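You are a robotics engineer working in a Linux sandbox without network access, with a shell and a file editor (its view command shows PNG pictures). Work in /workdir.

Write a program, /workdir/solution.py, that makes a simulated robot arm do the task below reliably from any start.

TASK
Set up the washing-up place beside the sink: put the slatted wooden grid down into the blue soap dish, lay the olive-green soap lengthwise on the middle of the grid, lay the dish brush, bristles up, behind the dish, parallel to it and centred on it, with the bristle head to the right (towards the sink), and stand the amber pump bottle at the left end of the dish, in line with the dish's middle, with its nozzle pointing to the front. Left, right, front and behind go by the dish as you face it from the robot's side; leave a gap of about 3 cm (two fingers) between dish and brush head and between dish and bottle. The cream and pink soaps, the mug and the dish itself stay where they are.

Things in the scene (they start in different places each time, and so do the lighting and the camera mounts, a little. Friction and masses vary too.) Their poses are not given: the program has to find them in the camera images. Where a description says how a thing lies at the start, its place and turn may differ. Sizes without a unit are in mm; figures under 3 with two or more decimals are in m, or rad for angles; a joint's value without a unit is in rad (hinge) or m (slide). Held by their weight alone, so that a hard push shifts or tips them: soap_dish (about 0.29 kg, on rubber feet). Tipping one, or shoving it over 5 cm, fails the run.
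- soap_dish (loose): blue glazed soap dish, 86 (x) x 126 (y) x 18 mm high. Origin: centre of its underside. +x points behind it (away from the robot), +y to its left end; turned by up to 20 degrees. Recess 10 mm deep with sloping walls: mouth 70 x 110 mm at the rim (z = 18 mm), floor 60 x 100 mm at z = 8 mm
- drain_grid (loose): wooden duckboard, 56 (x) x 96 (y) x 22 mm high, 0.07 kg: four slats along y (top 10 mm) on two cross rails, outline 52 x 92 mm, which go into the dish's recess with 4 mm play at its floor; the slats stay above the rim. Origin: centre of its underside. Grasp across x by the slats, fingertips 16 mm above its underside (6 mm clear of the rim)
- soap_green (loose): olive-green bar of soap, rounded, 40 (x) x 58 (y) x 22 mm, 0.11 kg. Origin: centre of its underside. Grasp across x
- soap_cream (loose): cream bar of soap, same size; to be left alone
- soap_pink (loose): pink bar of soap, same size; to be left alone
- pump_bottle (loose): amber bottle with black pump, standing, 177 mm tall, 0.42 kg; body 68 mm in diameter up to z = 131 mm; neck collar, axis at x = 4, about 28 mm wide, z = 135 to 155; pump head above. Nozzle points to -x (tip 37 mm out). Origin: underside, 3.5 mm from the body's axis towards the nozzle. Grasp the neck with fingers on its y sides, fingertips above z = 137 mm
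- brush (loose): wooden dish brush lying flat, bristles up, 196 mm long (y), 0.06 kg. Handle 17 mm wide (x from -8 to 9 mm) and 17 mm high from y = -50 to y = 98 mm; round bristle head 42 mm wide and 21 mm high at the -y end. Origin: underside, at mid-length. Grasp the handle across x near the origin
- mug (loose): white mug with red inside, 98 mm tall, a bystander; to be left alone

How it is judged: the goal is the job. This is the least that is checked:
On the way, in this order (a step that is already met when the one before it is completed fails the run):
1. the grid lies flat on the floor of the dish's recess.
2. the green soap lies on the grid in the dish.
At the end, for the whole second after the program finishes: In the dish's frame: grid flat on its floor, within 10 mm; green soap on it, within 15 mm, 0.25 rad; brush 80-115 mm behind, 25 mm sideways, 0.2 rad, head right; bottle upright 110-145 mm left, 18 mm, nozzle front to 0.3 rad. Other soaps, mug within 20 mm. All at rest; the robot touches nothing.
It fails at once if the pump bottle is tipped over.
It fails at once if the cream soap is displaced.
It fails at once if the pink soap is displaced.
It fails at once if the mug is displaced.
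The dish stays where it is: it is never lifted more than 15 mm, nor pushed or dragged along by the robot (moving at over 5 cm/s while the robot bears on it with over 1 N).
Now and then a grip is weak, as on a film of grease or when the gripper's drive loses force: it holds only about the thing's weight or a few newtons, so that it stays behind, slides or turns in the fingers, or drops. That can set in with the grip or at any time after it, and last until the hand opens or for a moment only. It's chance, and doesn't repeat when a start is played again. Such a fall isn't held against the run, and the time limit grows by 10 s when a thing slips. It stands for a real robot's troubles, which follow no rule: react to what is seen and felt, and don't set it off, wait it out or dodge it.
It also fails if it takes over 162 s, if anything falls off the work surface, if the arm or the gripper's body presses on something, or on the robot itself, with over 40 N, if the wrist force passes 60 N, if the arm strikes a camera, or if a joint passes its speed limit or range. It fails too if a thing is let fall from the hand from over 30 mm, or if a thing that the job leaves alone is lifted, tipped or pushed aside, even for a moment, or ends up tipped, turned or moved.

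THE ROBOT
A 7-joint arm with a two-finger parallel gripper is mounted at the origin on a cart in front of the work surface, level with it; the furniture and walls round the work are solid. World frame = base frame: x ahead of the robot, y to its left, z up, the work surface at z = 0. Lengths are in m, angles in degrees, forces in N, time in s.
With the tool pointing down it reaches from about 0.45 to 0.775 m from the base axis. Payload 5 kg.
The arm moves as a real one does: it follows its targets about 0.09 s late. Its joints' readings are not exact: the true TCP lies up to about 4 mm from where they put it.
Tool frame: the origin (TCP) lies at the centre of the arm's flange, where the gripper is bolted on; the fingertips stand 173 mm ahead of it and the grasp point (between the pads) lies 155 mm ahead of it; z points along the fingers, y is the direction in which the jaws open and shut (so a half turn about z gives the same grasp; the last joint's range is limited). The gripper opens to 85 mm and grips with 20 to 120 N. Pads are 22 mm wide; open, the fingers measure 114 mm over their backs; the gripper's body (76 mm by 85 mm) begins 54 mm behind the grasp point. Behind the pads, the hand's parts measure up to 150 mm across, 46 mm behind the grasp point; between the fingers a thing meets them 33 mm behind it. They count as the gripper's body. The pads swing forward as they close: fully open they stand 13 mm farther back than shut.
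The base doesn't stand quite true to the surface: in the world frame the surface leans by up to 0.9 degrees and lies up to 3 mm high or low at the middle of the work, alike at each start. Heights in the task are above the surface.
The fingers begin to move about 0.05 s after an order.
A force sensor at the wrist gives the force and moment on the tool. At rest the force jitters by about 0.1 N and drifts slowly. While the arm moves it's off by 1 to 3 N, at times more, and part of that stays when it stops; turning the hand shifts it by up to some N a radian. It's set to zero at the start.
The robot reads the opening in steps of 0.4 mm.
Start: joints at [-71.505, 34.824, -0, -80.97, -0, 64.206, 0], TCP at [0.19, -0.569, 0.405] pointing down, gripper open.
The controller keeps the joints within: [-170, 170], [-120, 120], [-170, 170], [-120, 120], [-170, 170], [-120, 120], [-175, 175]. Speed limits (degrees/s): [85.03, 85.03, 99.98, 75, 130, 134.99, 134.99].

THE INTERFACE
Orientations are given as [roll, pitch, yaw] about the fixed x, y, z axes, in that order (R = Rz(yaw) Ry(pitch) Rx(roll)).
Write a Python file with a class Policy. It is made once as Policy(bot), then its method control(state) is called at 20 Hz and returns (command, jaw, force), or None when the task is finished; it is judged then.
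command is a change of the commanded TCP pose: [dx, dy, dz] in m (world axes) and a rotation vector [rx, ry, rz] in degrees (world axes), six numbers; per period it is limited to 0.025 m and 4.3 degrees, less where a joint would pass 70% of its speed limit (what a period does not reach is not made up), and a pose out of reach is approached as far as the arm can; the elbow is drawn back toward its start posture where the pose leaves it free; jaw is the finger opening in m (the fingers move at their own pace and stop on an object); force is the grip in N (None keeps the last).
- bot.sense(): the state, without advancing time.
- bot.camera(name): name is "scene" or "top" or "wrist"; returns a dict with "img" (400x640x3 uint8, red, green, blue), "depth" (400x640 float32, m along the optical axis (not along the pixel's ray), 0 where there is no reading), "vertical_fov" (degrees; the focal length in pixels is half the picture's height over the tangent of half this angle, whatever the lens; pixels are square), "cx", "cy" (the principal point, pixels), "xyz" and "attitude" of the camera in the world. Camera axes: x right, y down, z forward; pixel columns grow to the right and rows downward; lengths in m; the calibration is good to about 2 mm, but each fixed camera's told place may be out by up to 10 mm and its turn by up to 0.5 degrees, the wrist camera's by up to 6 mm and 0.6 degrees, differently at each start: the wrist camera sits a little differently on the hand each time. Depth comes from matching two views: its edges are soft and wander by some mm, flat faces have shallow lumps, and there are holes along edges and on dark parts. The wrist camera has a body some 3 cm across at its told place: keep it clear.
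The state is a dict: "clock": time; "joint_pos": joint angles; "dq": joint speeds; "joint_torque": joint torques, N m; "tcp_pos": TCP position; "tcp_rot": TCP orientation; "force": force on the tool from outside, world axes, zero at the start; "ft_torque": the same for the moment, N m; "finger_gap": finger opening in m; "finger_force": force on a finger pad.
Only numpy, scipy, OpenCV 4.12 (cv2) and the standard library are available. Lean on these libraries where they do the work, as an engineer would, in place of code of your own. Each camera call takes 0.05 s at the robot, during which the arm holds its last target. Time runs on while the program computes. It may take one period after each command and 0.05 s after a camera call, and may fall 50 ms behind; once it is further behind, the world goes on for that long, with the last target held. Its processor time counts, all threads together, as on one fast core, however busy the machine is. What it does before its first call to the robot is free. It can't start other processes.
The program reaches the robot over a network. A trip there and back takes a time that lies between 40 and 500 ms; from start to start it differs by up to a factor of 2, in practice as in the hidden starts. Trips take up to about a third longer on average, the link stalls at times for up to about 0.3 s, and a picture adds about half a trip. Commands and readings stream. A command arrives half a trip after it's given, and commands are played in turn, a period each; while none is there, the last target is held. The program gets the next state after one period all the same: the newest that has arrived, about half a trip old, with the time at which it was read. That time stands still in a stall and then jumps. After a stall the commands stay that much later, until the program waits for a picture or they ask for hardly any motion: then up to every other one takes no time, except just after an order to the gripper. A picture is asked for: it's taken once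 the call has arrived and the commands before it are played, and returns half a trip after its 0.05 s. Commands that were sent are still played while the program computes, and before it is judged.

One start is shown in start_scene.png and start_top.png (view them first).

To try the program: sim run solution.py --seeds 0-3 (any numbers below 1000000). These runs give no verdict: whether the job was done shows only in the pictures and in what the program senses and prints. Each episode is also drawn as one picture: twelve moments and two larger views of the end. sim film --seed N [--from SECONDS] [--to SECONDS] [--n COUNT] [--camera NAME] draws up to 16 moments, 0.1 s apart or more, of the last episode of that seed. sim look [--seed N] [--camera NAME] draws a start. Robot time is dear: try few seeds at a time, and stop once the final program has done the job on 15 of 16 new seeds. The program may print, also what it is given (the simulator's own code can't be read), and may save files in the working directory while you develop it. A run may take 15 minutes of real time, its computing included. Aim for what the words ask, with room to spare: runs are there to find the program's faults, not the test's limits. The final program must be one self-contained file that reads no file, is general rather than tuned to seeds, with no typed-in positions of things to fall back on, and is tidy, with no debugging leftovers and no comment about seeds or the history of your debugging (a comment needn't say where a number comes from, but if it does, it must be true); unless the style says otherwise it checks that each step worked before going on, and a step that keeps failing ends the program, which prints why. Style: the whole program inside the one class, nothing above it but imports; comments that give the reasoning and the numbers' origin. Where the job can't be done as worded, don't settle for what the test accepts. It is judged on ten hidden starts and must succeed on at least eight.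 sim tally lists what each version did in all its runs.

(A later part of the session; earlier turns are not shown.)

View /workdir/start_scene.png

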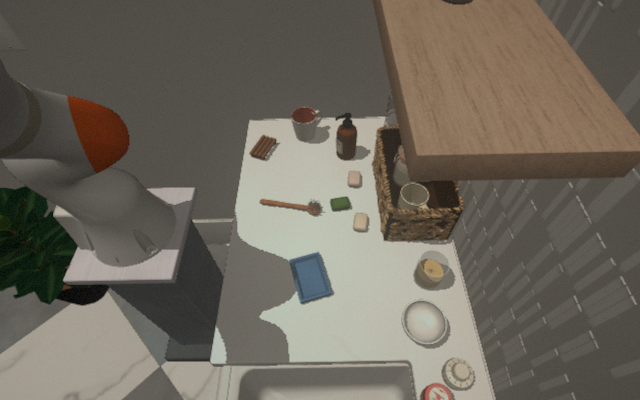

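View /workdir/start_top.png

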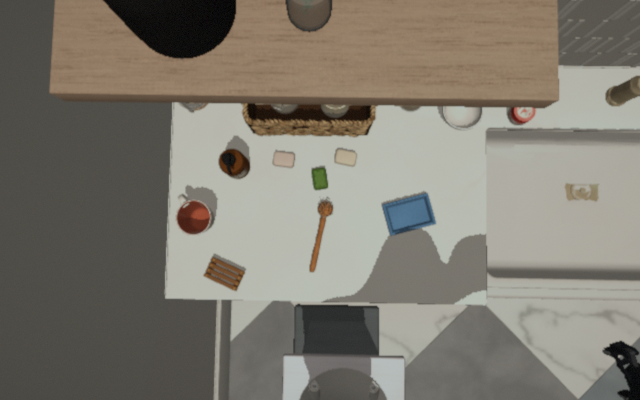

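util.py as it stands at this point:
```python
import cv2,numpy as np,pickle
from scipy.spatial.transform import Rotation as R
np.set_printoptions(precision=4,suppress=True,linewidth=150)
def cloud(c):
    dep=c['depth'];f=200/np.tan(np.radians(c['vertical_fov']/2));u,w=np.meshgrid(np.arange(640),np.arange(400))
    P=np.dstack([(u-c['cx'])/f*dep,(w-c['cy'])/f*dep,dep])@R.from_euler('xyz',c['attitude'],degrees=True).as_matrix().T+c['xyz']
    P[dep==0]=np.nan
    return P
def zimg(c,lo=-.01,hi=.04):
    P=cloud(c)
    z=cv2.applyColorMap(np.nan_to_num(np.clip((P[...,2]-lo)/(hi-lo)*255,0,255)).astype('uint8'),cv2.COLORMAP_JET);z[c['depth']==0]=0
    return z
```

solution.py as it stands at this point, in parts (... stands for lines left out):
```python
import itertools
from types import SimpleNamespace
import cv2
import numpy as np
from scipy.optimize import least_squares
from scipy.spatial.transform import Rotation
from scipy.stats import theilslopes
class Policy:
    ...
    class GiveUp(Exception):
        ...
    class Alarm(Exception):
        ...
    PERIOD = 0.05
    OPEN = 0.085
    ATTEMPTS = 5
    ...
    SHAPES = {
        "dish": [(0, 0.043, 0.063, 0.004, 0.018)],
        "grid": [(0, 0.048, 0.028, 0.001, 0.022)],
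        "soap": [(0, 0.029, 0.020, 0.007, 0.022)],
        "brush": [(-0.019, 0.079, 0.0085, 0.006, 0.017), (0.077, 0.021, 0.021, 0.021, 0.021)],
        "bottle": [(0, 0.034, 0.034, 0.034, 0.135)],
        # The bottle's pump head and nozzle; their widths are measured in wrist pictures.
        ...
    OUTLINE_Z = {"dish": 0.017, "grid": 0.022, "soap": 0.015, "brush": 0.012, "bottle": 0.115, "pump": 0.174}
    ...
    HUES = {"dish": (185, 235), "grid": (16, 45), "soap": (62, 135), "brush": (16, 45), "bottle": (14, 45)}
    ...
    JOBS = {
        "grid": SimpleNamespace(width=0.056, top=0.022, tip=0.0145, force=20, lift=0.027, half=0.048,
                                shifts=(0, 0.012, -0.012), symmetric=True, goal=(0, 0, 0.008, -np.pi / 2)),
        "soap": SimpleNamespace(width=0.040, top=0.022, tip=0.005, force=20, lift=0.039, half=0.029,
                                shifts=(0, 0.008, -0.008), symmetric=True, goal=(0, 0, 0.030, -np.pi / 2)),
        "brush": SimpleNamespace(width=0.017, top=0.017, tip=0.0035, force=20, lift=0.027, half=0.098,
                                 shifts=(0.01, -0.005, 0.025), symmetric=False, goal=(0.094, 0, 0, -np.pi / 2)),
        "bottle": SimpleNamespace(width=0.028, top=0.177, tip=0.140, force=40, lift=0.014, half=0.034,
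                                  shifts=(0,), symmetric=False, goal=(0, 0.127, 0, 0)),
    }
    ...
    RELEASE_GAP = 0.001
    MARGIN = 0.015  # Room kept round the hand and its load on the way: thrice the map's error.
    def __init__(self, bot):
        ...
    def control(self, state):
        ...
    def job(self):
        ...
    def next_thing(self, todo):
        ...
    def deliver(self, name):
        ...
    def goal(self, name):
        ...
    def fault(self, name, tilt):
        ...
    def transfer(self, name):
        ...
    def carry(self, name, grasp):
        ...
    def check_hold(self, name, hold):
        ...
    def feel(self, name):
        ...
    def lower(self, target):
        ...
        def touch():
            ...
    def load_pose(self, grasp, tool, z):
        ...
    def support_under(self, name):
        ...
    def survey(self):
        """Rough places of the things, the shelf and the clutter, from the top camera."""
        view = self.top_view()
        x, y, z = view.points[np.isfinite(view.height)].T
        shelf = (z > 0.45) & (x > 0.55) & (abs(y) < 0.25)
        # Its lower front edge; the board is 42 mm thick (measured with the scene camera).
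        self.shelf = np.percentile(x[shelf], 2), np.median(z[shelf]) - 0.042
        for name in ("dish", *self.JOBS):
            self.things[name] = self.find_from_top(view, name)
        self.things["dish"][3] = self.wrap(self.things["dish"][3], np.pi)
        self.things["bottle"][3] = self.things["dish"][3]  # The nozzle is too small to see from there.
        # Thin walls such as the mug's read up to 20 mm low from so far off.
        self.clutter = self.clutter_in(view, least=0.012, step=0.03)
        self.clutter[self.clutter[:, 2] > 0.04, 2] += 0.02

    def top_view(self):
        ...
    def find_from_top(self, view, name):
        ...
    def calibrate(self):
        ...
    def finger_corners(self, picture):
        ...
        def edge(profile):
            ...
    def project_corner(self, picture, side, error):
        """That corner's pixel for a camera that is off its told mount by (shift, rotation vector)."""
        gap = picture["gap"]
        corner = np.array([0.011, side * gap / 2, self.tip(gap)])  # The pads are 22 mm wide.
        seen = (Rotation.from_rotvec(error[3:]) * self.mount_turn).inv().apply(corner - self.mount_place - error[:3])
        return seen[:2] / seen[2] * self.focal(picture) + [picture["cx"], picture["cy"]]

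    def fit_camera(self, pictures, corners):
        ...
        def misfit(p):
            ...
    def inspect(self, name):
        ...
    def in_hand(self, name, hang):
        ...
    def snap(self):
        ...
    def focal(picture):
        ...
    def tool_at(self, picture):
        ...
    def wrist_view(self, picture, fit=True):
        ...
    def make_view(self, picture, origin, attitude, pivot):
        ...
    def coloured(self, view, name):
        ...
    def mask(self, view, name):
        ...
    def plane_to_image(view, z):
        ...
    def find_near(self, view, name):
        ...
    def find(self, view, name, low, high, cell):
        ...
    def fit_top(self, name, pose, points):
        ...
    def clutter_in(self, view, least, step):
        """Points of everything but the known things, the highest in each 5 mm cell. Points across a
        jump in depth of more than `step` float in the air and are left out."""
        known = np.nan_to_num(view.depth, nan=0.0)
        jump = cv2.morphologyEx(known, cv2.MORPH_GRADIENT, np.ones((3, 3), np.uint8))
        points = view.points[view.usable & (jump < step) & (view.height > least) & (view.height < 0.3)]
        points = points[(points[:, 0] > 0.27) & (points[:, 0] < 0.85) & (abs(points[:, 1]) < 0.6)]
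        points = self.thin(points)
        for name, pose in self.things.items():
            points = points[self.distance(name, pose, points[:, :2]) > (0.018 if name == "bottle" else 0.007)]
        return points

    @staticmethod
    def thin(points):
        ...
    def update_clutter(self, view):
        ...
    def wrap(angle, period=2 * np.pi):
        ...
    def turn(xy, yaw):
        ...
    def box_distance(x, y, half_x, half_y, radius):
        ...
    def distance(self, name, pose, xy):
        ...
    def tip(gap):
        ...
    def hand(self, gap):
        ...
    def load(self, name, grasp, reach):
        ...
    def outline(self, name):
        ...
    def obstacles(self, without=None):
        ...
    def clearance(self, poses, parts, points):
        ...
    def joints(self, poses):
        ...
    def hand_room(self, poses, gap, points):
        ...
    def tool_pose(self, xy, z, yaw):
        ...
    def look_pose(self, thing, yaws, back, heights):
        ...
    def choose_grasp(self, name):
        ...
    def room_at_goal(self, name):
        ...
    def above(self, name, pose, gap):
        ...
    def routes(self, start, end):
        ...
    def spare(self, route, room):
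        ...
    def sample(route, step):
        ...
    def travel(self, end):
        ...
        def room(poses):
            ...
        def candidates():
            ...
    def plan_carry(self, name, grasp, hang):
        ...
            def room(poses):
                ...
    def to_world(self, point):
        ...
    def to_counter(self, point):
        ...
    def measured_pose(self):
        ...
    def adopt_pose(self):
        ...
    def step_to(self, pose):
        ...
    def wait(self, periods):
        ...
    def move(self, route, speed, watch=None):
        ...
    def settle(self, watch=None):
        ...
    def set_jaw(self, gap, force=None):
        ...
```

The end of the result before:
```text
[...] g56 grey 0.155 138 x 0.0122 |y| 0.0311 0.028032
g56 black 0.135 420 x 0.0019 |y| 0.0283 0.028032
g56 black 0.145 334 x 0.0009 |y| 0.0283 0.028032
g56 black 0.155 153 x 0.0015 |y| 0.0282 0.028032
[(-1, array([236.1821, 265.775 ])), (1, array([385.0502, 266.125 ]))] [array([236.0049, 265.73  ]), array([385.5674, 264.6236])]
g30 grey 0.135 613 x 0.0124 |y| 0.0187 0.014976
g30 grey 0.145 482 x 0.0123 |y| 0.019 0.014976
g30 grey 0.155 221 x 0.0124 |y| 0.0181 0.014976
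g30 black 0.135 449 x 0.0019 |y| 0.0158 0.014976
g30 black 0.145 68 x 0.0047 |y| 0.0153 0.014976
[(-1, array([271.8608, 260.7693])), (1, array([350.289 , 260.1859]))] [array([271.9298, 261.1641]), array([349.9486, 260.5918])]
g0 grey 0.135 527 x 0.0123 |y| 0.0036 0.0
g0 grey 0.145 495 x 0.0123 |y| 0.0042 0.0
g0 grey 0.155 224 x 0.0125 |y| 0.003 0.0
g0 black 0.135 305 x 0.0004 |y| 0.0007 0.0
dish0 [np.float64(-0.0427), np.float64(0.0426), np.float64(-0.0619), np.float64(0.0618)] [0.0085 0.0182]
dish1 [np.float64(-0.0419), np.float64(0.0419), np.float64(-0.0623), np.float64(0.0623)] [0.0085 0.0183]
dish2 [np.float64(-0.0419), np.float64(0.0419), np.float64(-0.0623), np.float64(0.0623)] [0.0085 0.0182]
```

```bash
cd /workdir; python3 - <<'E'
s=open('solution.py').read()
s=s.replace("""        corner = np.array([0.011, side * gap / 2, self.tip(gap)])  # The pads are 22 mm wide.
""","""        # The pads are 22 mm wide, but their edges are rounded. Where the corner appears to be was
        # measured by viewing the dish from opposite sides (x) and by touching the counter (z).
        corner = np.array([0.0097, side * gap / 2, self.tip(gap) - 0.002])
""")
s=s.replace("""        # Thin walls such as the mug's read up to 20 mm low from so far off.
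        self.clutter = self.clutter_in(view, least=0.012, step=0.03)
        self.clutter[self.clutter[:, 2] > 0.04, 2] += 0.02
""","""        self.clutter = self.clutter_in(view, least=0.012, step=0.03)
""")
s=s.replace("""        points = self.thin(points)
        for name, pose in self.things.items():
            points = points[self.distance(name, pose, points[:, :2]) > (0.018 if name == "bottle" else 0.007)]
        return points
""","""        points = self.thin(points)
        for name, pose in self.things.items():
            points = points[self.distance(name, pose, points[:, :2]) > (0.018 if name == "bottle" else 0.007)]
        # Thin walls read low, so whatever is clearly taller than a soap counts as at least mug-high.
        points[(points[:, 2] > 0.04) & (points[:, 2] < 0.1), 2] = 0.1
        return points
""")
open('solution.py','w').write(s)
E
cat > devtail.py <<'E'

import pickle,os,time
Base=Policy
np.set_printoptions(precision=4,suppress=True,linewidth=170)
class Policy(Base):
    def __init__(s,bot):
        class W:
            def camera(_,n):
                c=bot.camera(n); s.pics.append((n,s.state['clock'],s.tag,c)); return c
            def sense(_): return bot.sense()
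        s.pics=[];s.log=[];s.tag='';s.inject=None
        super().__init__(W())
    def say(s,*a): print('%.1f'%s.state['clock'],*a)
    def control(s,st):
        try: r=super().control(st)
        except Exception:
            import traceback; traceback.print_exc(); print(traceback.format_exc()); r=None
        s.log.append((st,s.pose.copy(),s.jaw,s.tag))
        if r is None or st['clock']>160:
            k=len(os.listdir('data')); s.say('saved',k,'trip',s.trip)
            pickle.dump((s.pics,s.log,{a:b for a,b in s.__dict__.items() if a not in('bot','script','pics','log')}),open('data/r%d.pkl'%k,'wb'))
            return None
        if r is not None and s.inject: r=s.inject(r)
        return r
    def calibrate(s):
        yield from super().calibrate()
        s.say('cal',s.camera_shift,s.camera_turn.as_rotvec(degrees=True),s.lean.as_rotvec(degrees=True),round(s.level,4),'dish',s.things['dish'])
        if TOUCH:
            d=s.things['dish'];r=[]
            for c in s.pics[-2:]: r.append(s.find_near(s.wrist_view(c[3]),'dish')[0])
            yield from s.travel(s.look_pose(d,[d[3]+np.pi/2],.02,(.28,.31,.35)))
            r.append(s.find_near(s.wrist_view((yield from s.snap())),'dish')[0])
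            s.say('opposite views: bias along tool x,y',s.turn((r[2]-r[0])[:2]/2,-s.pose[3]),np.array(r))
            pts=s.obstacles()
            for off in ([0,.11],[.09,0],[-.08,.05],[0,-.11]):
                p=s.tool_pose(d[:2]+s.turn(off,d[3]),.17,d[3]+np.pi/2)
                if s.hand_room(p,0.,pts)[0]>.015: break
            yield from s.travel(p+[0,0,.1,0])
            g=s.wrist_view((yield from s.snap())).ground
            s.jaw=0.
            yield from s.move([np.r_[p[:2],.173+g+.004,p[3]]],.1); yield from s.settle(); yield from s.wait(6)
            f=s.state['force'][2]
            while s.state['force'][2]-f<2: yield s.step_to(s.pose-[0,0,.00004,0])
            s.say('TOUCH real minus predicted',s.measured_pose()[2]-.173-g)
            yield from s.move([p+[0,0,.1,0]],.1); s.jaw=s.OPEN
    def inspect(s,n):
        s.tag='inspect '+n; b=s.things[n].copy()
        t=yield from super().inspect(n)
        e=s.things[n]-s.goal(n);e[3]=np.degrees(s.wrap(e[3],np.pi if s.JOBS[n].symmetric else 2*np.pi));e[:2]=s.turn(e[:2],-s.things['dish'][3]);e[:3]*=1000
        s.say('saw',n,s.things[n],'moved',((s.things[n]-b)[:2]*1000).round(1),'score %.2f rawz %.4f tilt %.1f'%(s.score,s.raw_z,np.degrees(t)),'ERR',e.round(1) if abs(e[:2]).max()<30 else '')
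        return t
    def carry(s,n,g):
        s.tag='carry '+n; s.say('grip',n,'room %.3f open %.3f'%(g.room,g.opening),g.offset,'gap %.4f ff %.1f'%(s.held_gap,s.state['finger_force']),s.state['force']-s.tare)
        yield from super().carry(n,g)
        s.tag='release '+n
    def plan_carry(s,n,g,h):
        t=time.process_time();r=super().plan_carry(n,g,h); s.say('route',len(r),'lift %.3f cpu %.2f'%(r[0][2]-h,time.process_time()-t)); return r
    def in_hand(s,n,h):
        r=yield from super().in_hand(n,h)
        s.say('  hold',r and {k:round(float(v),4) for k,v in vars(r).items()},(s.state['force']-s.tare).round(1),s.state['ft_torque'])
        return r
    def lower(s,t):
        s.tag='lower'; f=s.state['force'].copy()
        yield from super().lower(t)
        s.say('  lowered, short by %.4f'%(s.pose[2]-t[2]),(s.state['force']-f).round(1))
E
cat > mk.sh <<'E'
#!/bin/bash
(cat solution.py; echo "TOUCH=${1:-0}"; cat devtail.py; [ -n "$2" ] && cat $2) > dev.py; true
E
chmod +x mk.sh; ./mk.sh 1; sim run dev.py --seeds 2
```

```text
seed 2: ran (74.95 s, 1.27 s of it while the program computed)
  peaks (forces smoothed over 0.04 s; joint_speed as a share of its limit): {'wrist_N': 8.79, 'joint_speed': 0.52}
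  printed:
    5.0 cal [ 0.0045  0.0007 -0.0005] [ 0.3223 -0.0015 -0.1086] [-0.7773 -0.3061  0.    ] 0.0043 dish [ 0.5174 -0.2583  0.     -0.2932]
    7.2 opposite views: bias along tool x,y [ 0.0003 -0.0003] [[ 0.5164 -0.2582 -0.0005  2.8485]
     [ 0.5184 -0.2584 -0.      2.8483]
     [ 0.5173 -0.2578  0.0003  2.8485]]
    17.4 TOUCH real minus predicted -0.0017377477996394731
    20.6 saw grid [0.4416 0.1439 0.0001 2.057 ] moved [-1.1  4.7] score 0.95 rawz -0.0005 tilt 0.5 ERR 
    22.3 grip grid room 0.030 open 0.080 [0. 0. 0.] gap 0.0553 ff 19.5 [-1.5431 -0.2967  8.3219]
    22.3 route 2 lift 0.040 cpu 0.48
    23.8   hold {'sag': 0.0, 'front': 0.048, 'middle': 0.0005, 'slope': -0.0043} [ 0.   0.1 -0.6] [0.0264 0.0028 0.0119]
    26.6   hold {'sag': 0.0, 'front': 0.0482, 'middle': 0.0006, 'slope': -0.0036} [ 0.3  0.1 -0. ] [ 0.0155 -0.0065 -0.0024]
    28.1   lowered, short by 0.0000 [ 0.  -0.  -0.3]
    29.6 saw grid [ 0.5172 -0.2581  0.0076  1.2787] moved [-0.2  0.2] score 0.98 rawz 0.0078 tilt 0.7 ERR [-0.3  0.2 -0.4  0.1]
    31.9 saw soap [ 0.6143 -0.0333 -0.0008  0.167 ] moved [-0.3  2.9] score 0.93 rawz 0.0004 tilt 0.4 ERR 
    34.1 grip soap room 0.014 open 0.064 [0. 0. 0.] gap 0.0396 ff 21.1 [ 0.0152 -0.25    3.5339]
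    34.1 route 3 lift 0.039 cpu 0.08
    35.5   hold {'sag': 0.0032, 'front': 0.0288, 'middle': 0.0032, 'slope': -0.0011} [ 0.1 -0.1 -1. ] [ 0.019  -0.0025 -0.    ]
    38.1   hold {'sag': 0.0032, 'front': 0.0291, 'middle': 0.0032, 'slope': -0.0035} [-0.3 -0.   0.3] [ 0.0174 -0.0024  0.0053]
    38.8   lowered, short by 0.0000 [-0.1  0.4 -0.4]
    40.2 saw soap [ 0.5172 -0.2584  0.0298  1.2808] moved [-0.2 -0. ] score 0.84 rawz 0.0308 tilt 0.8 ERR [-0.2 -0.1 -0.2  0.2]
    42.6 saw brush [ 0.4544  0.032  -0.0005  6.1043] moved [-0.9  3.2] score 0.87 rawz -0.0010 tilt 0.3 ERR 
    44.7 grip brush room 0.005 open 0.041 [-0.01  0.    0.  ] gap 0.0165 ff 20.8 [-0.7194  1.0229  5.111 ]
    44.7 route 3 lift 0.120 cpu 1.95
    48.1   hold {'sag': 0.0046, 'front': 0.0867, 'middle': 0.0046, 'slope': -0.0099} [ 0.   0.2 -0.6] [ 0.018  -0.0003  0.0024]
    51.2   hold {'sag': 0.0047, 'front': 0.0866, 'middle': 0.0047, 'slope': -0.0099} [-0.3 -0.3  0.4] [ 0.0206  0.0002 -0.0004]
    54.4   lowered, short by 0.0000 [ 0.2 -0.3 -0.3]
    56.3 saw brush [ 0.6073 -0.2856 -0.0005  4.4174] moved [-0.1 -0.1] score 0.82 rawz -0.0010 tilt 1.7 ERR [-0.1 -0.2 -0.5 -0.1]
    60.5 saw bottle [0.6295 0.246  0.0006 0.6922] moved [5.5 5.4] score 0.86 rawz -0.0003 tilt 2.0 ERR 
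    63.9 grip bottle room 0.024 open 0.072 [0. 0. 0.] gap 0.0273 ff 39.1 [-0.8643  1.6029  4.9782]
    63.9 route 3 lift 0.014 cpu 0.15
    64.8   hold {'sag': 0.0, 'front': 0.0109, 'middle': 0.0009, 'slope': 0.0149} [ 0.  -0.4 -4. ] [0.0195 0.0113 0.0016]
    70.7   hold {'sag': 0.0, 'front': 0.0104, 'middle': 0.0008, 'slope': -0.0174} [0.2 0.1 0.1] [ 0.0077 -0.0004 -0.0061]
    71.8   lowered, short by 0.0000 [-0.   0.1  0. ]
    73.6 saw bottle [ 0.5595 -0.1376 -0.0003  6.0113] moved [ 5.4 -0.9] score 0.90 rawz -0.0003 tilt 5.0 ERR [ 5.4  0.7 -0.3  1.2]
    Done: grid, soap, brush and bottle were each seen in place.
    73.6 saved 3 trip 0.08779296875
seed 2 drawn, picture: /workdir/pics/film_4_2.png
1 run
```

View /workdir/pics/film_4_2.png

```bash
cd /workdir; cat > show.py <<'E'
from util import *
import sys
pics,log,S=pickle.load(open('data/r%s.pkl'%sys.argv[1],'rb'))
sel=[int(a) for a in sys.argv[2:]] or range(len(pics))
ims=[]
for i in sel:
    n,t,tag,c=pics[i];im=cv2.resize(c['img'][...,::-1],(400,250),interpolation=cv2.INTER_AREA);cv2.putText(im,'%d %.1f %s'%(i,t,tag),(3,15),0,.5,(0,0,255),1);ims.append(im)
while len(ims)%4: ims.append(ims[0]*0)
cv2.imwrite('d.png',np.vstack([np.hstack(ims[i:i+4]) for i in range(0,len(ims),4)]))
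E
python3 show.py 3; python3 -c "
from util import *
pics,log,S=pickle.load(open('data/r3.pkl','rb'))
for st,p,j,t in log[::2]:
    if 62.5<st['clock']<72.5: print(round(st['clock'],2),p,st['force'].round(1),st['ft_torque'].round(2),round(st['finger_gap'],4),round(st['finger_force'],1))
"
```

View /workdir/d.png

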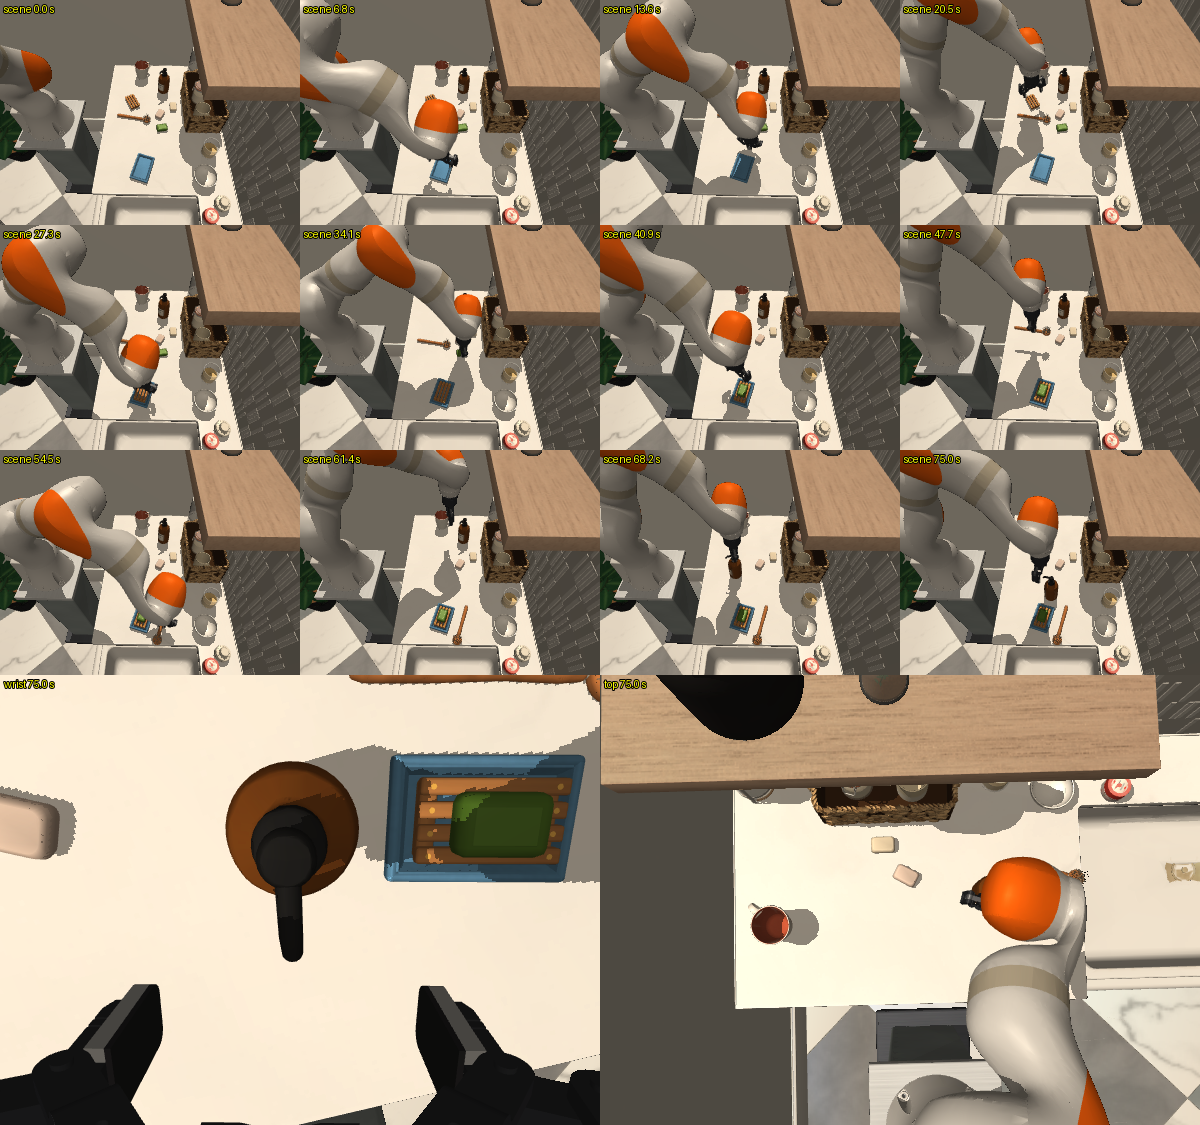

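```text
62.52 [0.6295 0.246  0.3333 0.6922] [-0.3  0.5  1.1] [ 0.02 -0.01  0.  ] 0.0722 0.0
62.62 [0.6295 0.246  0.326  0.6922] [-0.3  0.3  0.5] [ 0.02 -0.   -0.  ] 0.0722 0.0
62.73 [0.6295 0.246  0.3187 0.6922] [-0.1  0.6 -0.2] [ 0.01  0.   -0.  ] 0.0722 0.0
62.82 [0.6295 0.246  0.3137 0.6922] [ 0.2  0.5 -0.1] [ 0.02  0.01 -0.  ] 0.0722 0.0
62.92 [0.6295 0.246  0.3132 0.6922] [-0.1  1.  -0. ] [0.02 0.   0.  ] 0.0722 0.0
63.02 [0.6295 0.246  0.3132 0.6922] [-0.1  0.8 -1.3] [ 0.02 -0.    0.  ] 0.0722 0.0
63.08 [0.6295 0.246  0.3132 0.6922] [-0.2  0.6 -0.5] [ 0.02 -0.    0.01] 0.0722 0.0
63.23 [0.6295 0.246  0.3132 0.6922] [-0.3  0.5  0.2] [0.02 0.   0.  ] 0.0722 0.0
63.33 [0.6295 0.246  0.3132 0.6922] [-0.3  0.6  0. ] [ 0.02 -0.    0.  ] 0.0603 0.0
63.42 [0.6295 0.246  0.3132 0.6922] [-0.3  0.6  0. ] [ 0.01 -0.01 -0.01] 0.0453 0.0
63.53 [0.6295 0.246  0.3132 0.6922] [-1.5  2.2  6.2] [ 0.42  0.22 -0.  ] 0.0288 18.3
63.62 [0.6295 0.246  0.3132 0.6922] [-1.   2.2  4.9] [0.4 0.2 0. ] 0.0273 39.0
63.73 [0.6295 0.246  0.3132 0.6922] [-1.1  2.3  4.7] [0.4  0.21 0.01] 0.0273 39.1
63.83 [0.6295 0.246  0.3132 0.6922] [-1.   2.1  4.6] [0.4  0.2  0.01] 0.0273 39.1
63.92 [0.6295 0.246  0.3149 0.6922] [-1.   2.2  4.4] [0.41 0.2  0.  ] 0.0273 39.1
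64.02 [0.6295 0.246  0.3199 0.6922] [-1.   2.1  4.1] [0.4 0.2 0. ] 0.0273 39.1
64.12 [0.6295 0.246  0.3248 0.6922] [-0.3  0.1 -5.4] [-0.03 -0.01 -0.  ] 0.0269 39.6
64.22 [0.6295 0.246  0.3266 0.6922] [-0.5  0.6 -5.4] [ 0.02 -0.01  0.  ] 0.0269 39.6
64.33 [0.6295 0.246  0.3266 0.6922] [-0.1  0.7 -4.3] [ 0.03 -0.   -0.  ] 0.0269 39.6
64.43 [0.6295 0.246  0.3266 0.6922] [-0.2  0.4 -3.7] [0.02 0.   0.  ] 0.0269 39.6
64.53 [0.6295 0.246  0.3266 0.6922] [-0.2  0.3 -4.6] [ 0.03 -0.    0.  ] 0.0269 39.6
64.81 [0.629  0.2452 0.3266 0.6909] [-0.1  0.3 -4.6] [ 0.02  0.   -0.  ] 0.0269 39.6
64.91 [0.6264 0.2409 0.3266 0.6839] [ 0.1  0.6 -4.6] [ 0.05 -0.02 -0.  ] 0.0269 39.6
65.01 [0.6218 0.2332 0.3266 0.6714] [ 0.2  1.1 -4.7] [ 0.1  -0.05 -0.  ] 0.0269 39.6
65.1 [0.6167 0.2247 0.3266 0.6575] [ 0.4  1.5 -4.7] [ 0.12 -0.05  0.01] 0.0269 39.6
65.2 [0.6116 0.2162 0.3266 0.6437] [-1.   0.9 -4.8] [ 0.05 -0.03  0.  ] 0.0269 39.6
65.29 [0.6064 0.2077 0.3266 0.6298] [-0.2  0.4 -4.8] [0.   0.02 0.  ] 0.0269 39.6
65.41 [0.6013 0.1992 0.3266 0.6159] [-0.4  0.3 -4.8] [ 0.02  0.   -0.01] 0.0269 39.6
65.5 [0.5962 0.1907 0.3266 0.602 ] [-0.4  0.6 -5.2] [ 0.04 -0.02  0.  ] 0.0269 39.6
65.59 [0.5911 0.1822 0.3266 0.5881] [-0.4  0.2 -4.5] [ 0.02  0.   -0.  ] 0.0269 39.6
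65.69 [0.586  0.1737 0.3266 0.5743] [-0.1  0.5 -4.7] [0.01 0.02 0.  ] 0.0269 39.6
65.8 [0.5808 0.1652 0.3266 0.5604] [-0.1  0.9 -4.3] [ 0.03 -0.01 -0.  ] 0.0269 39.6
65.9 [0.5757 0.1566 0.3266 0.5465] [ 0.4  0.2 -4.6] [ 0.02 -0.01  0.  ] 0.0269 39.6
66.0 [0.5706 0.1481 0.3266 0.5326] [ 0.5  0.2 -5.2] [0.01 0.02 0.01] 0.0269 39.6
66.11 [0.5655 0.1396 0.3266 0.5187] [-0.5  0.9 -4.9] [ 0.01 -0.01 -0.  ] 0.0269 39.6
66.21 [0.5604 0.1311 0.3266 0.5049] [-0.   0.6 -4.7] [ 0.03 -0.01  0.01] 0.0269 39.6
66.3 [0.5552 0.1226 0.3266 0.491 ] [ 0.4  0.6 -4.7] [0.02 0.01 0.  ] 0.0269 39.6
66.41 [0.5501 0.1141 0.3266 0.4771] [-0.2  0.2 -5.1] [ 0.01  0.   -0.  ] 0.0269 39.6
66.51 [0.545  0.1056 0.3266 0.4632] [-0.3  0.3 -5. ] [ 0.02 -0.01 -0.  ] 0.0269 39.6
66.59 [0.5399 0.0971 0.3266 0.4493] [ 0.1  1.1 -4.6] [ 0.02 -0.    0.  ] 0.0269 39.6
66.71 [0.5347 0.0886 0.3266 0.4355] [ 0.4  0.3 -4.5] [ 0.01  0.01 -0.  ] 0.0269 39.6
66.8 [0.5296 0.08   0.3266 0.4216] [-0.2  1.1 -3.8] [ 0.02 -0.    0.  ] 0.0269 39.6
66.9 [0.5245 0.0715 0.3266 0.4077] [-0.2  0.2 -4.7] [ 0.02 -0.01  0.  ] 0.0269 39.6
67.01 [0.5194 0.063  0.3266 0.3938] [ 0.   0.7 -4.4] [ 0.01 -0.    0.  ] 0.0269 39.6
67.03 [0.5143 0.0545 0.3266 0.38  ] [ 0.2  0.6 -4.5] [ 0.02  0.   -0.  ] 0.0269 39.6
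67.2 [0.5091 0.046  0.3266 0.3661] [-1.5 -1.8 -4.4] [-0.21  0.07 -0.  ] 0.0269 39.7
67.31 [0.504  0.0375 0.3266 0.3522] [ 0.7  1.  -4.7] [ 0.11 -0.01  0.  ] 0.0269 39.6
67.39 [0.4989 0.029  0.3266 0.3383] [ 0.1  1.  -4.4] [ 0.06 -0.09 -0.  ] 0.0269 39.6
67.5 [0.4938 0.0205 0.3266 0.3244] [-1.2  1.2 -4.9] [ 0.    0.02 -0.  ] 0.0269 39.6
67.6 [0.4886 0.012  0.3266 0.3106] [-0.2  0.3 -4.6] [-0.01  0.08  0.  ] 0.0269 39.6
67.7 [0.4835 0.0034 0.3266 0.2967] [ 0.5  0.3 -5.1] [ 0.02 -0.04 -0.01] 0.0269 39.6
67.8 [ 0.4784 -0.0051  0.3266  0.2828] [ 0.2  0.1 -4.9] [ 0.03 -0.04  0.  ] 0.0269 39.7
67.9 [ 0.4733 -0.0136  0.3266  0.2689] [ 0.4  1.  -4.6] [-0.    0.06  0.  ] 0.0269 39.6
68.0 [ 0.4682 -0.0221  0.3266  0.255 ] [-0.1  0.4 -4.4] [0.02 0.03 0.01] 0.0269 39.6
68.1 [ 0.463  -0.0306  0.3266  0.2412] [ 0.4  0.7 -4.1] [ 0.02 -0.04  0.  ] 0.0269 39.6
68.2 [ 0.4579 -0.0391  0.3266  0.2273] [ 0.9  0.8 -4.3] [ 0.    0.01 -0.01] 0.0269 39.6
68.31 [ 0.4529 -0.0475  0.3266  0.2136] [ 0.4  0.1 -4.4] [ 0.    0.04 -0.  ] 0.0269 39.6
68.39 [ 0.4491 -0.0537  0.3266  0.2035] [ 0.1  0.8 -5. ] [ 0.02 -0.01  0.  ] 0.0269 39.6
68.5 [ 0.4478 -0.056   0.3266  0.1998] [ 0.2  0.1 -4.6] [ 0.01 -0.01  0.  ] 0.0269 39.6
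68.61 [ 0.4478 -0.0562  0.3266  0.1988] [-0.5 -0.2 -4.7] [-0.07  0.06 -0.  ] 0.0269 39.6
68.7 [ 0.4499 -0.0578  0.3266  0.1891] [-0.7 -0.1 -4.3] [-0.09  0.06  0.01] 0.0269 39.6
68.8 [ 0.4557 -0.0622  0.3266  0.1623] [-0.6  0.8 -4.5] [0.01 0.04 0.  ] 0.0269 39.6
68.91 [ 0.4634 -0.0681  0.3266  0.1265] [-0.7  1.4 -4.3] [ 0.08  0.08 -0.  ] 0.0269 39.6
69.0 [ 0.4713 -0.074   0.3266  0.09  ] [-0.8  1.3 -3.9] [ 0.06  0.1  -0.  ] 0.0269 39.6
69.1 [ 0.4792 -0.08    0.3266  0.0535] [-0.2  0.8 -4.1] [0.02 0.02 0.  ] 0.0269 39.6
69.2 [ 0.4871 -0.086   0.3266  0.017 ] [-0.2  0.9 -4.3] [ 0.02 -0.03  0.01] 0.0269 39.7
69.31 [ 0.495  -0.092   0.3266 -0.0195] [-0.8  0.6 -4.2] [ 0.01  0.02 -0.01] 0.0269 39.6
69.41 [ 0.5029 -0.0979  0.3266 -0.056 ] [-0.5  0.9 -5.4] [ 0.01  0.03 -0.  ] 0.0269 39.6
69.5 [ 0.5107 -0.1039  0.3266 -0.0925] [-0.3  0.4 -4.9] [ 0.01 -0.01 -0.01] 0.0269 39.6
69.61 [ 0.5186 -0.1099  0.3266 -0.129 ] [-0.3  0.4 -4.3] [ 0.02  0.   -0.  ] 0.0269 39.6
69.67 [ 0.5265 -0.1158  0.3266 -0.1655] [-0.5  0.  -4.1] [0.01 0.01 0.  ] 0.0269 39.6
69.81 [ 0.5344 -0.1218  0.3266 -0.202 ] [-0.1  0.4 -4. ] [-0.02 -0.   -0.01] 0.0269 39.6
69.9 [ 0.5423 -0.1278  0.3266 -0.2385] [-0.5  0.6 -5.2] [ 0.03 -0.   -0.01] 0.0269 39.7
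70.0 [ 0.5494 -0.1332  0.3266 -0.2713] [-0.4  0.3 -4.5] [0.03 0.05 0.  ] 0.0269 39.6
70.1 [ 0.5533 -0.1362  0.3266 -0.2896] [-0.2  0.4 -4.6] [ 0.01  0.   -0.  ] 0.0269 39.6
70.2 [ 0.5541 -0.1367  0.3266 -0.2932] [-0.1  0.9 -4.2] [-0.04 -0.07 -0.  ] 0.0269 39.7
70.3 [ 0.5541 -0.1367  0.3266 -0.2932] [ 0.7 -0.2 -4.5] [-0.05 -0.08 -0.01] 0.0269 39.7
70.4 [ 0.5541 -0.1367  0.3266 -0.2932] [ 0.5  0.  -4.5] [-0.02 -0.04 -0.  ] 0.0269 39.7
70.5 [ 0.5541 -0.1367  0.3266 -0.2932] [-0.1  0.4 -4.5] [ 0.02  0.01 -0.01] 0.0269 39.6
70.78 [ 0.5541 -0.1367  0.3253 -0.2932] [ 0.   0.3 -4.4] [ 0.02 -0.01 -0.01] 0.0269 39.6
70.88 [ 0.5541 -0.1367  0.3216 -0.2932] [-0.1  0.3 -3.9] [0.02 0.02 0.  ] 0.0269 39.7
70.97 [ 0.5541 -0.1367  0.3188 -0.2932] [-0.1 -0.1 -3.7] [ 0.01  0.01 -0.  ] 0.0269 39.7
71.08 [ 0.5541 -0.1367  0.3185 -0.2932] [ 0.1  0.3 -5. ] [ 0.02 -0.    0.  ] 0.0269 39.6
71.17 [ 0.5541 -0.1367  0.3179 -0.2932] [ 0.   0.2 -5. ] [0.01 0.01 0.  ] 0.0269 39.6
71.28 [ 0.5541 -0.1367  0.317  -0.2932] [ 0.1  0.2 -4.4] [ 0.02  0.02 -0.01] 0.0269 39.6
71.38 [ 0.5541 -0.1367  0.3161 -0.2932] [-0.1  0.3 -4.4] [ 0.01 -0.   -0.  ] 0.0269 39.6
71.48 [ 0.5541 -0.1367  0.3151 -0.2932] [-0.1  0.7 -4.5] [ 0.01 -0.01  0.  ] 0.0269 39.6
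71.58 [ 0.5541 -0.1367  0.3142 -0.2932] [ 0.   0.5 -4.5] [ 0.02  0.01 -0.  ] 0.0269 39.6
71.67 [ 0.5541 -0.1367  0.3136 -0.2932] [-0.2  0.6 -4.3] [ 0.01  0.   -0.  ] 0.0269 39.6
71.77 [ 0.5541 -0.1367  0.3136 -0.2932] [ 0.   0.5 -4.4] [ 0. -0.  0.] 0.0269 39.6
71.87 [ 0.5541 -0.1367  0.3136 -0.2932] [-0.   0.3 -4.4] [ 0.01  0.01 -0.01] 0.0269 39.6
71.97 [ 0.5541 -0.1367  0.3136 -0.2932] [-0.2  0.6 -0.1] [ 0.02  0.02 -0.  ] 0.0307 0.0
72.08 [ 0.5541 -0.1367  0.3136 -0.2932] [0.1 0.4 0.3] [ 0.01 -0.   -0.01] 0.0453 0.0
72.17 [ 0.5541 -0.1367  0.3136 -0.2932] [-0.   0.4  0.4] [ 0.01  0.01 -0.  ] 0.0599 0.0
72.28 [ 0.5541 -0.1367  0.3144 -0.2932] [-0.   0.3  0.3] [0.01 0.   0.  ] 0.0718 0.0
72.38 [ 0.5541 -0.1367  0.3224 -0.2932] [-0.   0.3  0.2] [ 0.01 -0.   -0.  ] 0.0718 0.0
72.48 [ 0.5541 -0.1367  0.3343 -0.2932] [-0.1  0.7 -1.6] [ 0.01  0.   -0.  ] 0.0718 0.0
```

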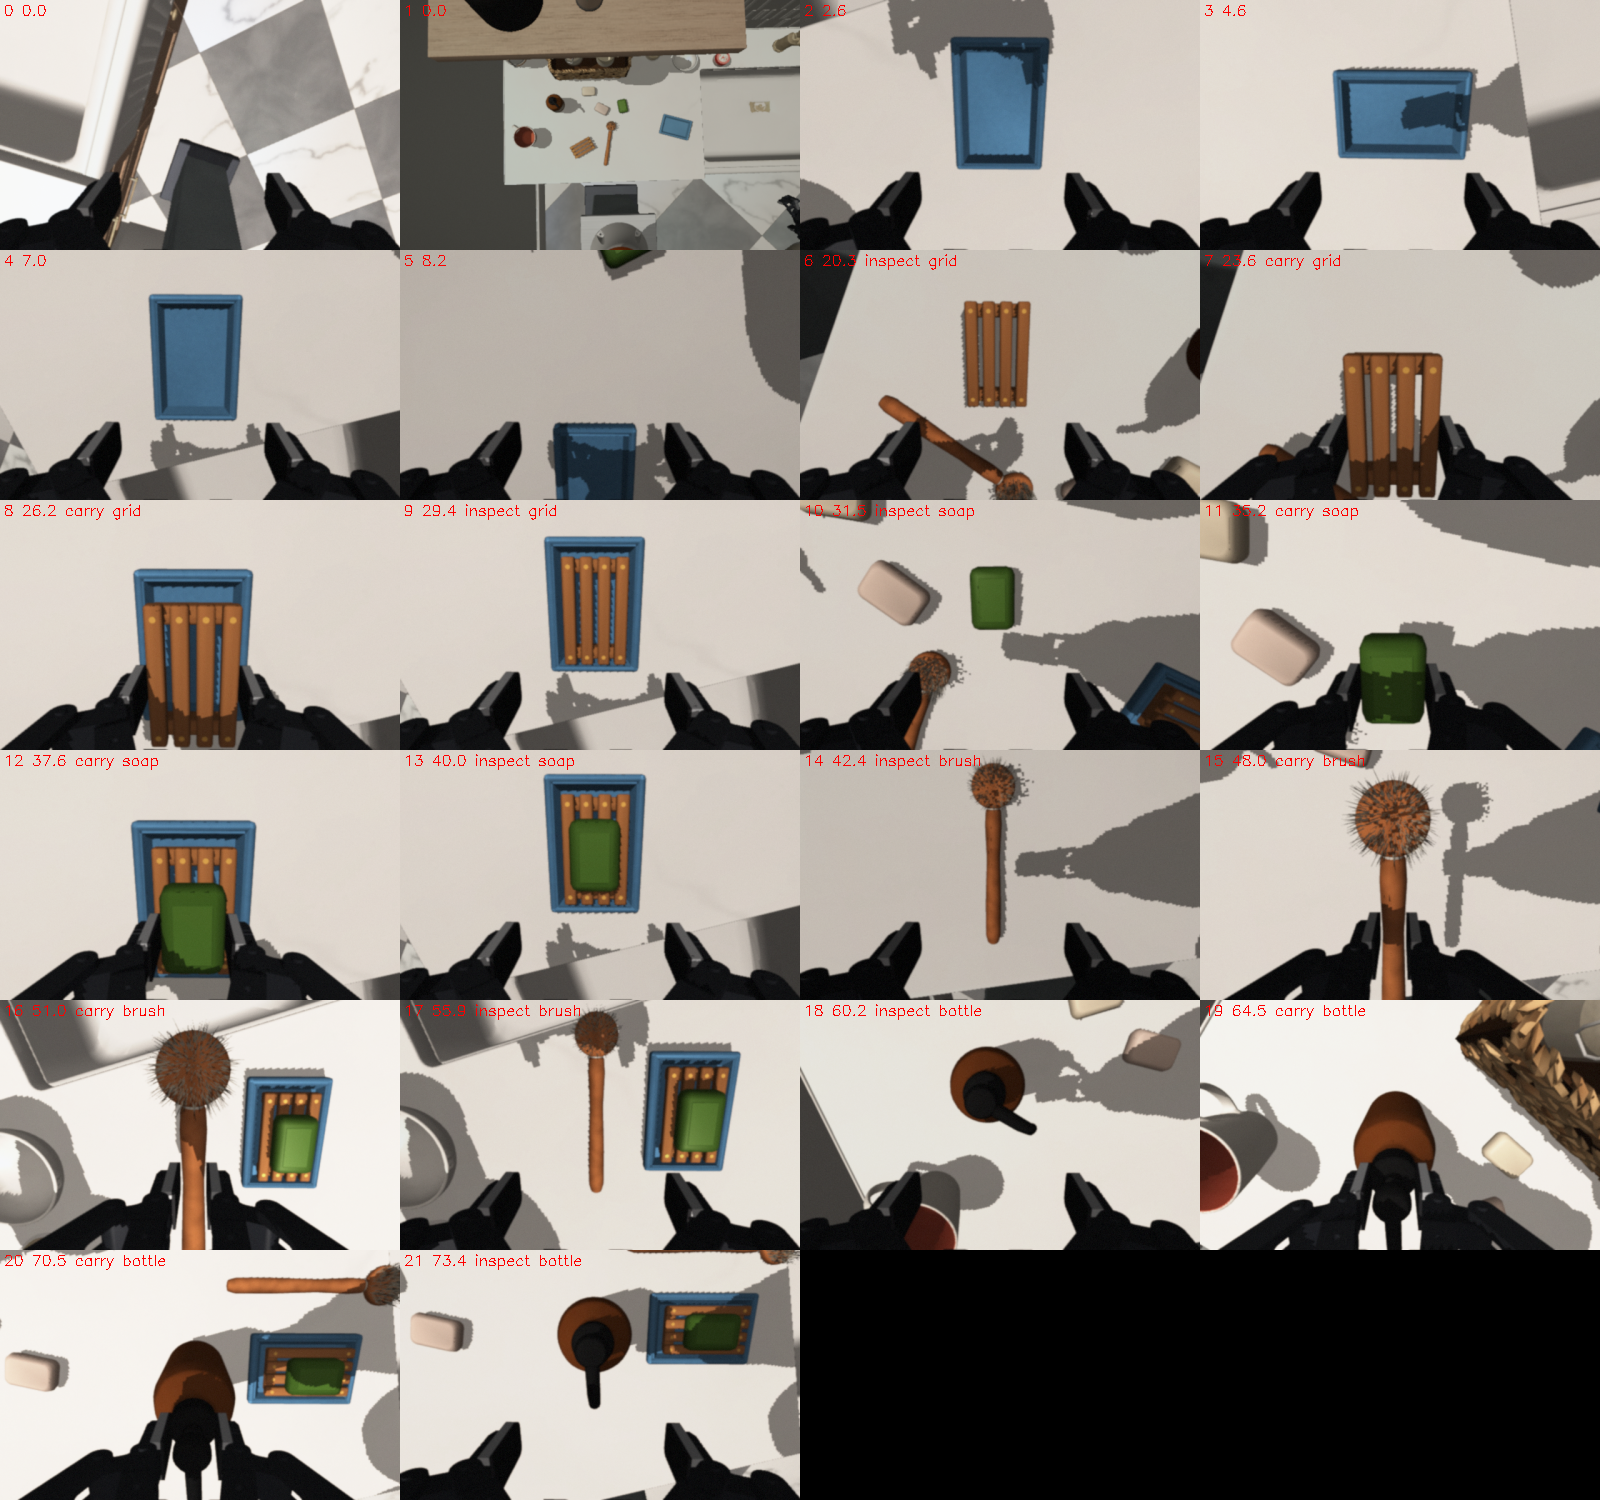

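```bash
cd /workdir; cat > rep.py <<'E'
from util import *
import solution
def load(k):
    pics,log,S=pickle.load(open('data/r%s.pkl'%k,'rb'))
    p=solution.Policy(None);p.__dict__.update({a:b for a,b in S.items()});return p,pics,log
def drawmap(p,extra=None):
    im=np.zeros((650,1200,3),'uint8')
    for q in p.obstacles(): cv2.circle(im,(int(600-q[1]*1000),int(880-q[0]*1000)),2,cv2.applyColorMap(np.uint8([[min(255,q[2]*1400+30)]]),cv2.COLORMAP_JET)[0,0].tolist(),-1)
    return im
E
python3 -c "
from rep import *
p,pics,log=load(3)
ims=[]
for i in (11,15,7):
    c=pics[i][3];v=p.wrist_view(c,fit=False);z=p.to_counter(p.tool_at(c)[0])[2]
    d=z-v.height;print(i,z,d[170:400:15,310])
    a=cv2.applyColorMap(np.nan_to_num(np.clip((d-.145)/.03*255,0,255)).astype('uint8'),cv2.COLORMAP_JET);ims.append(a[:,120:520])
for i in (18,21,10):
    c=pics[i][3];v=p.wrist_view(c);m=p.mask(v,'pump');a=c['img'][...,::-1].copy();a[m>0,2]=160;ims.append(a[:,120:520])
cv2.imwrite('d.png',np.vstack([np.hstack(ims[:3]),np.hstack(ims[3:]),drawmap(p)]))
for i in(2,3):
    c=pics[i][3];f=p.focal(c);dep=c['depth'];u,w=np.meshgrid(np.arange(640),np.arange(400))
    L=np.dstack([(u-c['cx'])/f*dep,(w-c['cy'])/f*dep,dep])
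    T=(p.camera_turn*p.mount_turn).apply(L.reshape(-1,3)).reshape(400,640,3)+p.mount_place+p.camera_shift
    b=cv2.blur(c['img'].max(2),(3,3));near=cv2.erode((b<90).astype('uint8'),np.ones((11,11)))>0
    k=(b>38)&(b<70)&near&(dep>0)&(T[...,2]>.135)&(T[...,2]<.155)&(w>240);k2=(b<28)&near&(dep>0)&(T[...,2]>.135)&(T[...,2]<.155)&(abs(T[...,0])<.007)&(abs(T[...,1])<.047)
    print(c['gap'],np.median(T[k][:,0]),np.median(abs(T[k2][:,1])),p.finger_corners(c))
"
```

View /workdir/d.png

```text
11 0.215300531462012 [0.2161 0.216  0.216  0.1683 0.16   0.158  0.1576 0.1575 0.1576 0.1576 0.1576 0.1573 0.1576 0.2158 0.2155 0.2163]
15 0.2966168998504191 [0.1612 0.1604 0.1636 0.1635 0.1635 0.1639 0.164  0.1646 0.1646 0.1647 0.1645 0.1643 0.1641 0.1635 0.1636 0.1634]
7 0.22316477445756583 [0.1713 0.1694 0.1991 0.2224 0.2208 0.2025 0.2228 0.2202 0.2219 0.2223 0.2218 0.2161 0.1733 0.1705 0.2205 0.2233]
0.08486400000000001 0.01164818035233419 0.04257878054828824 [(-1, array([190.8383, 274.9782])), (1, array([425.5623, 276.2915]))]
0.08486400000000001 0.011553509846199066 0.04246141153553554 [(-1, array([190.7403, 274.9768])), (1, array([425.6924, 276.3145]))]
```

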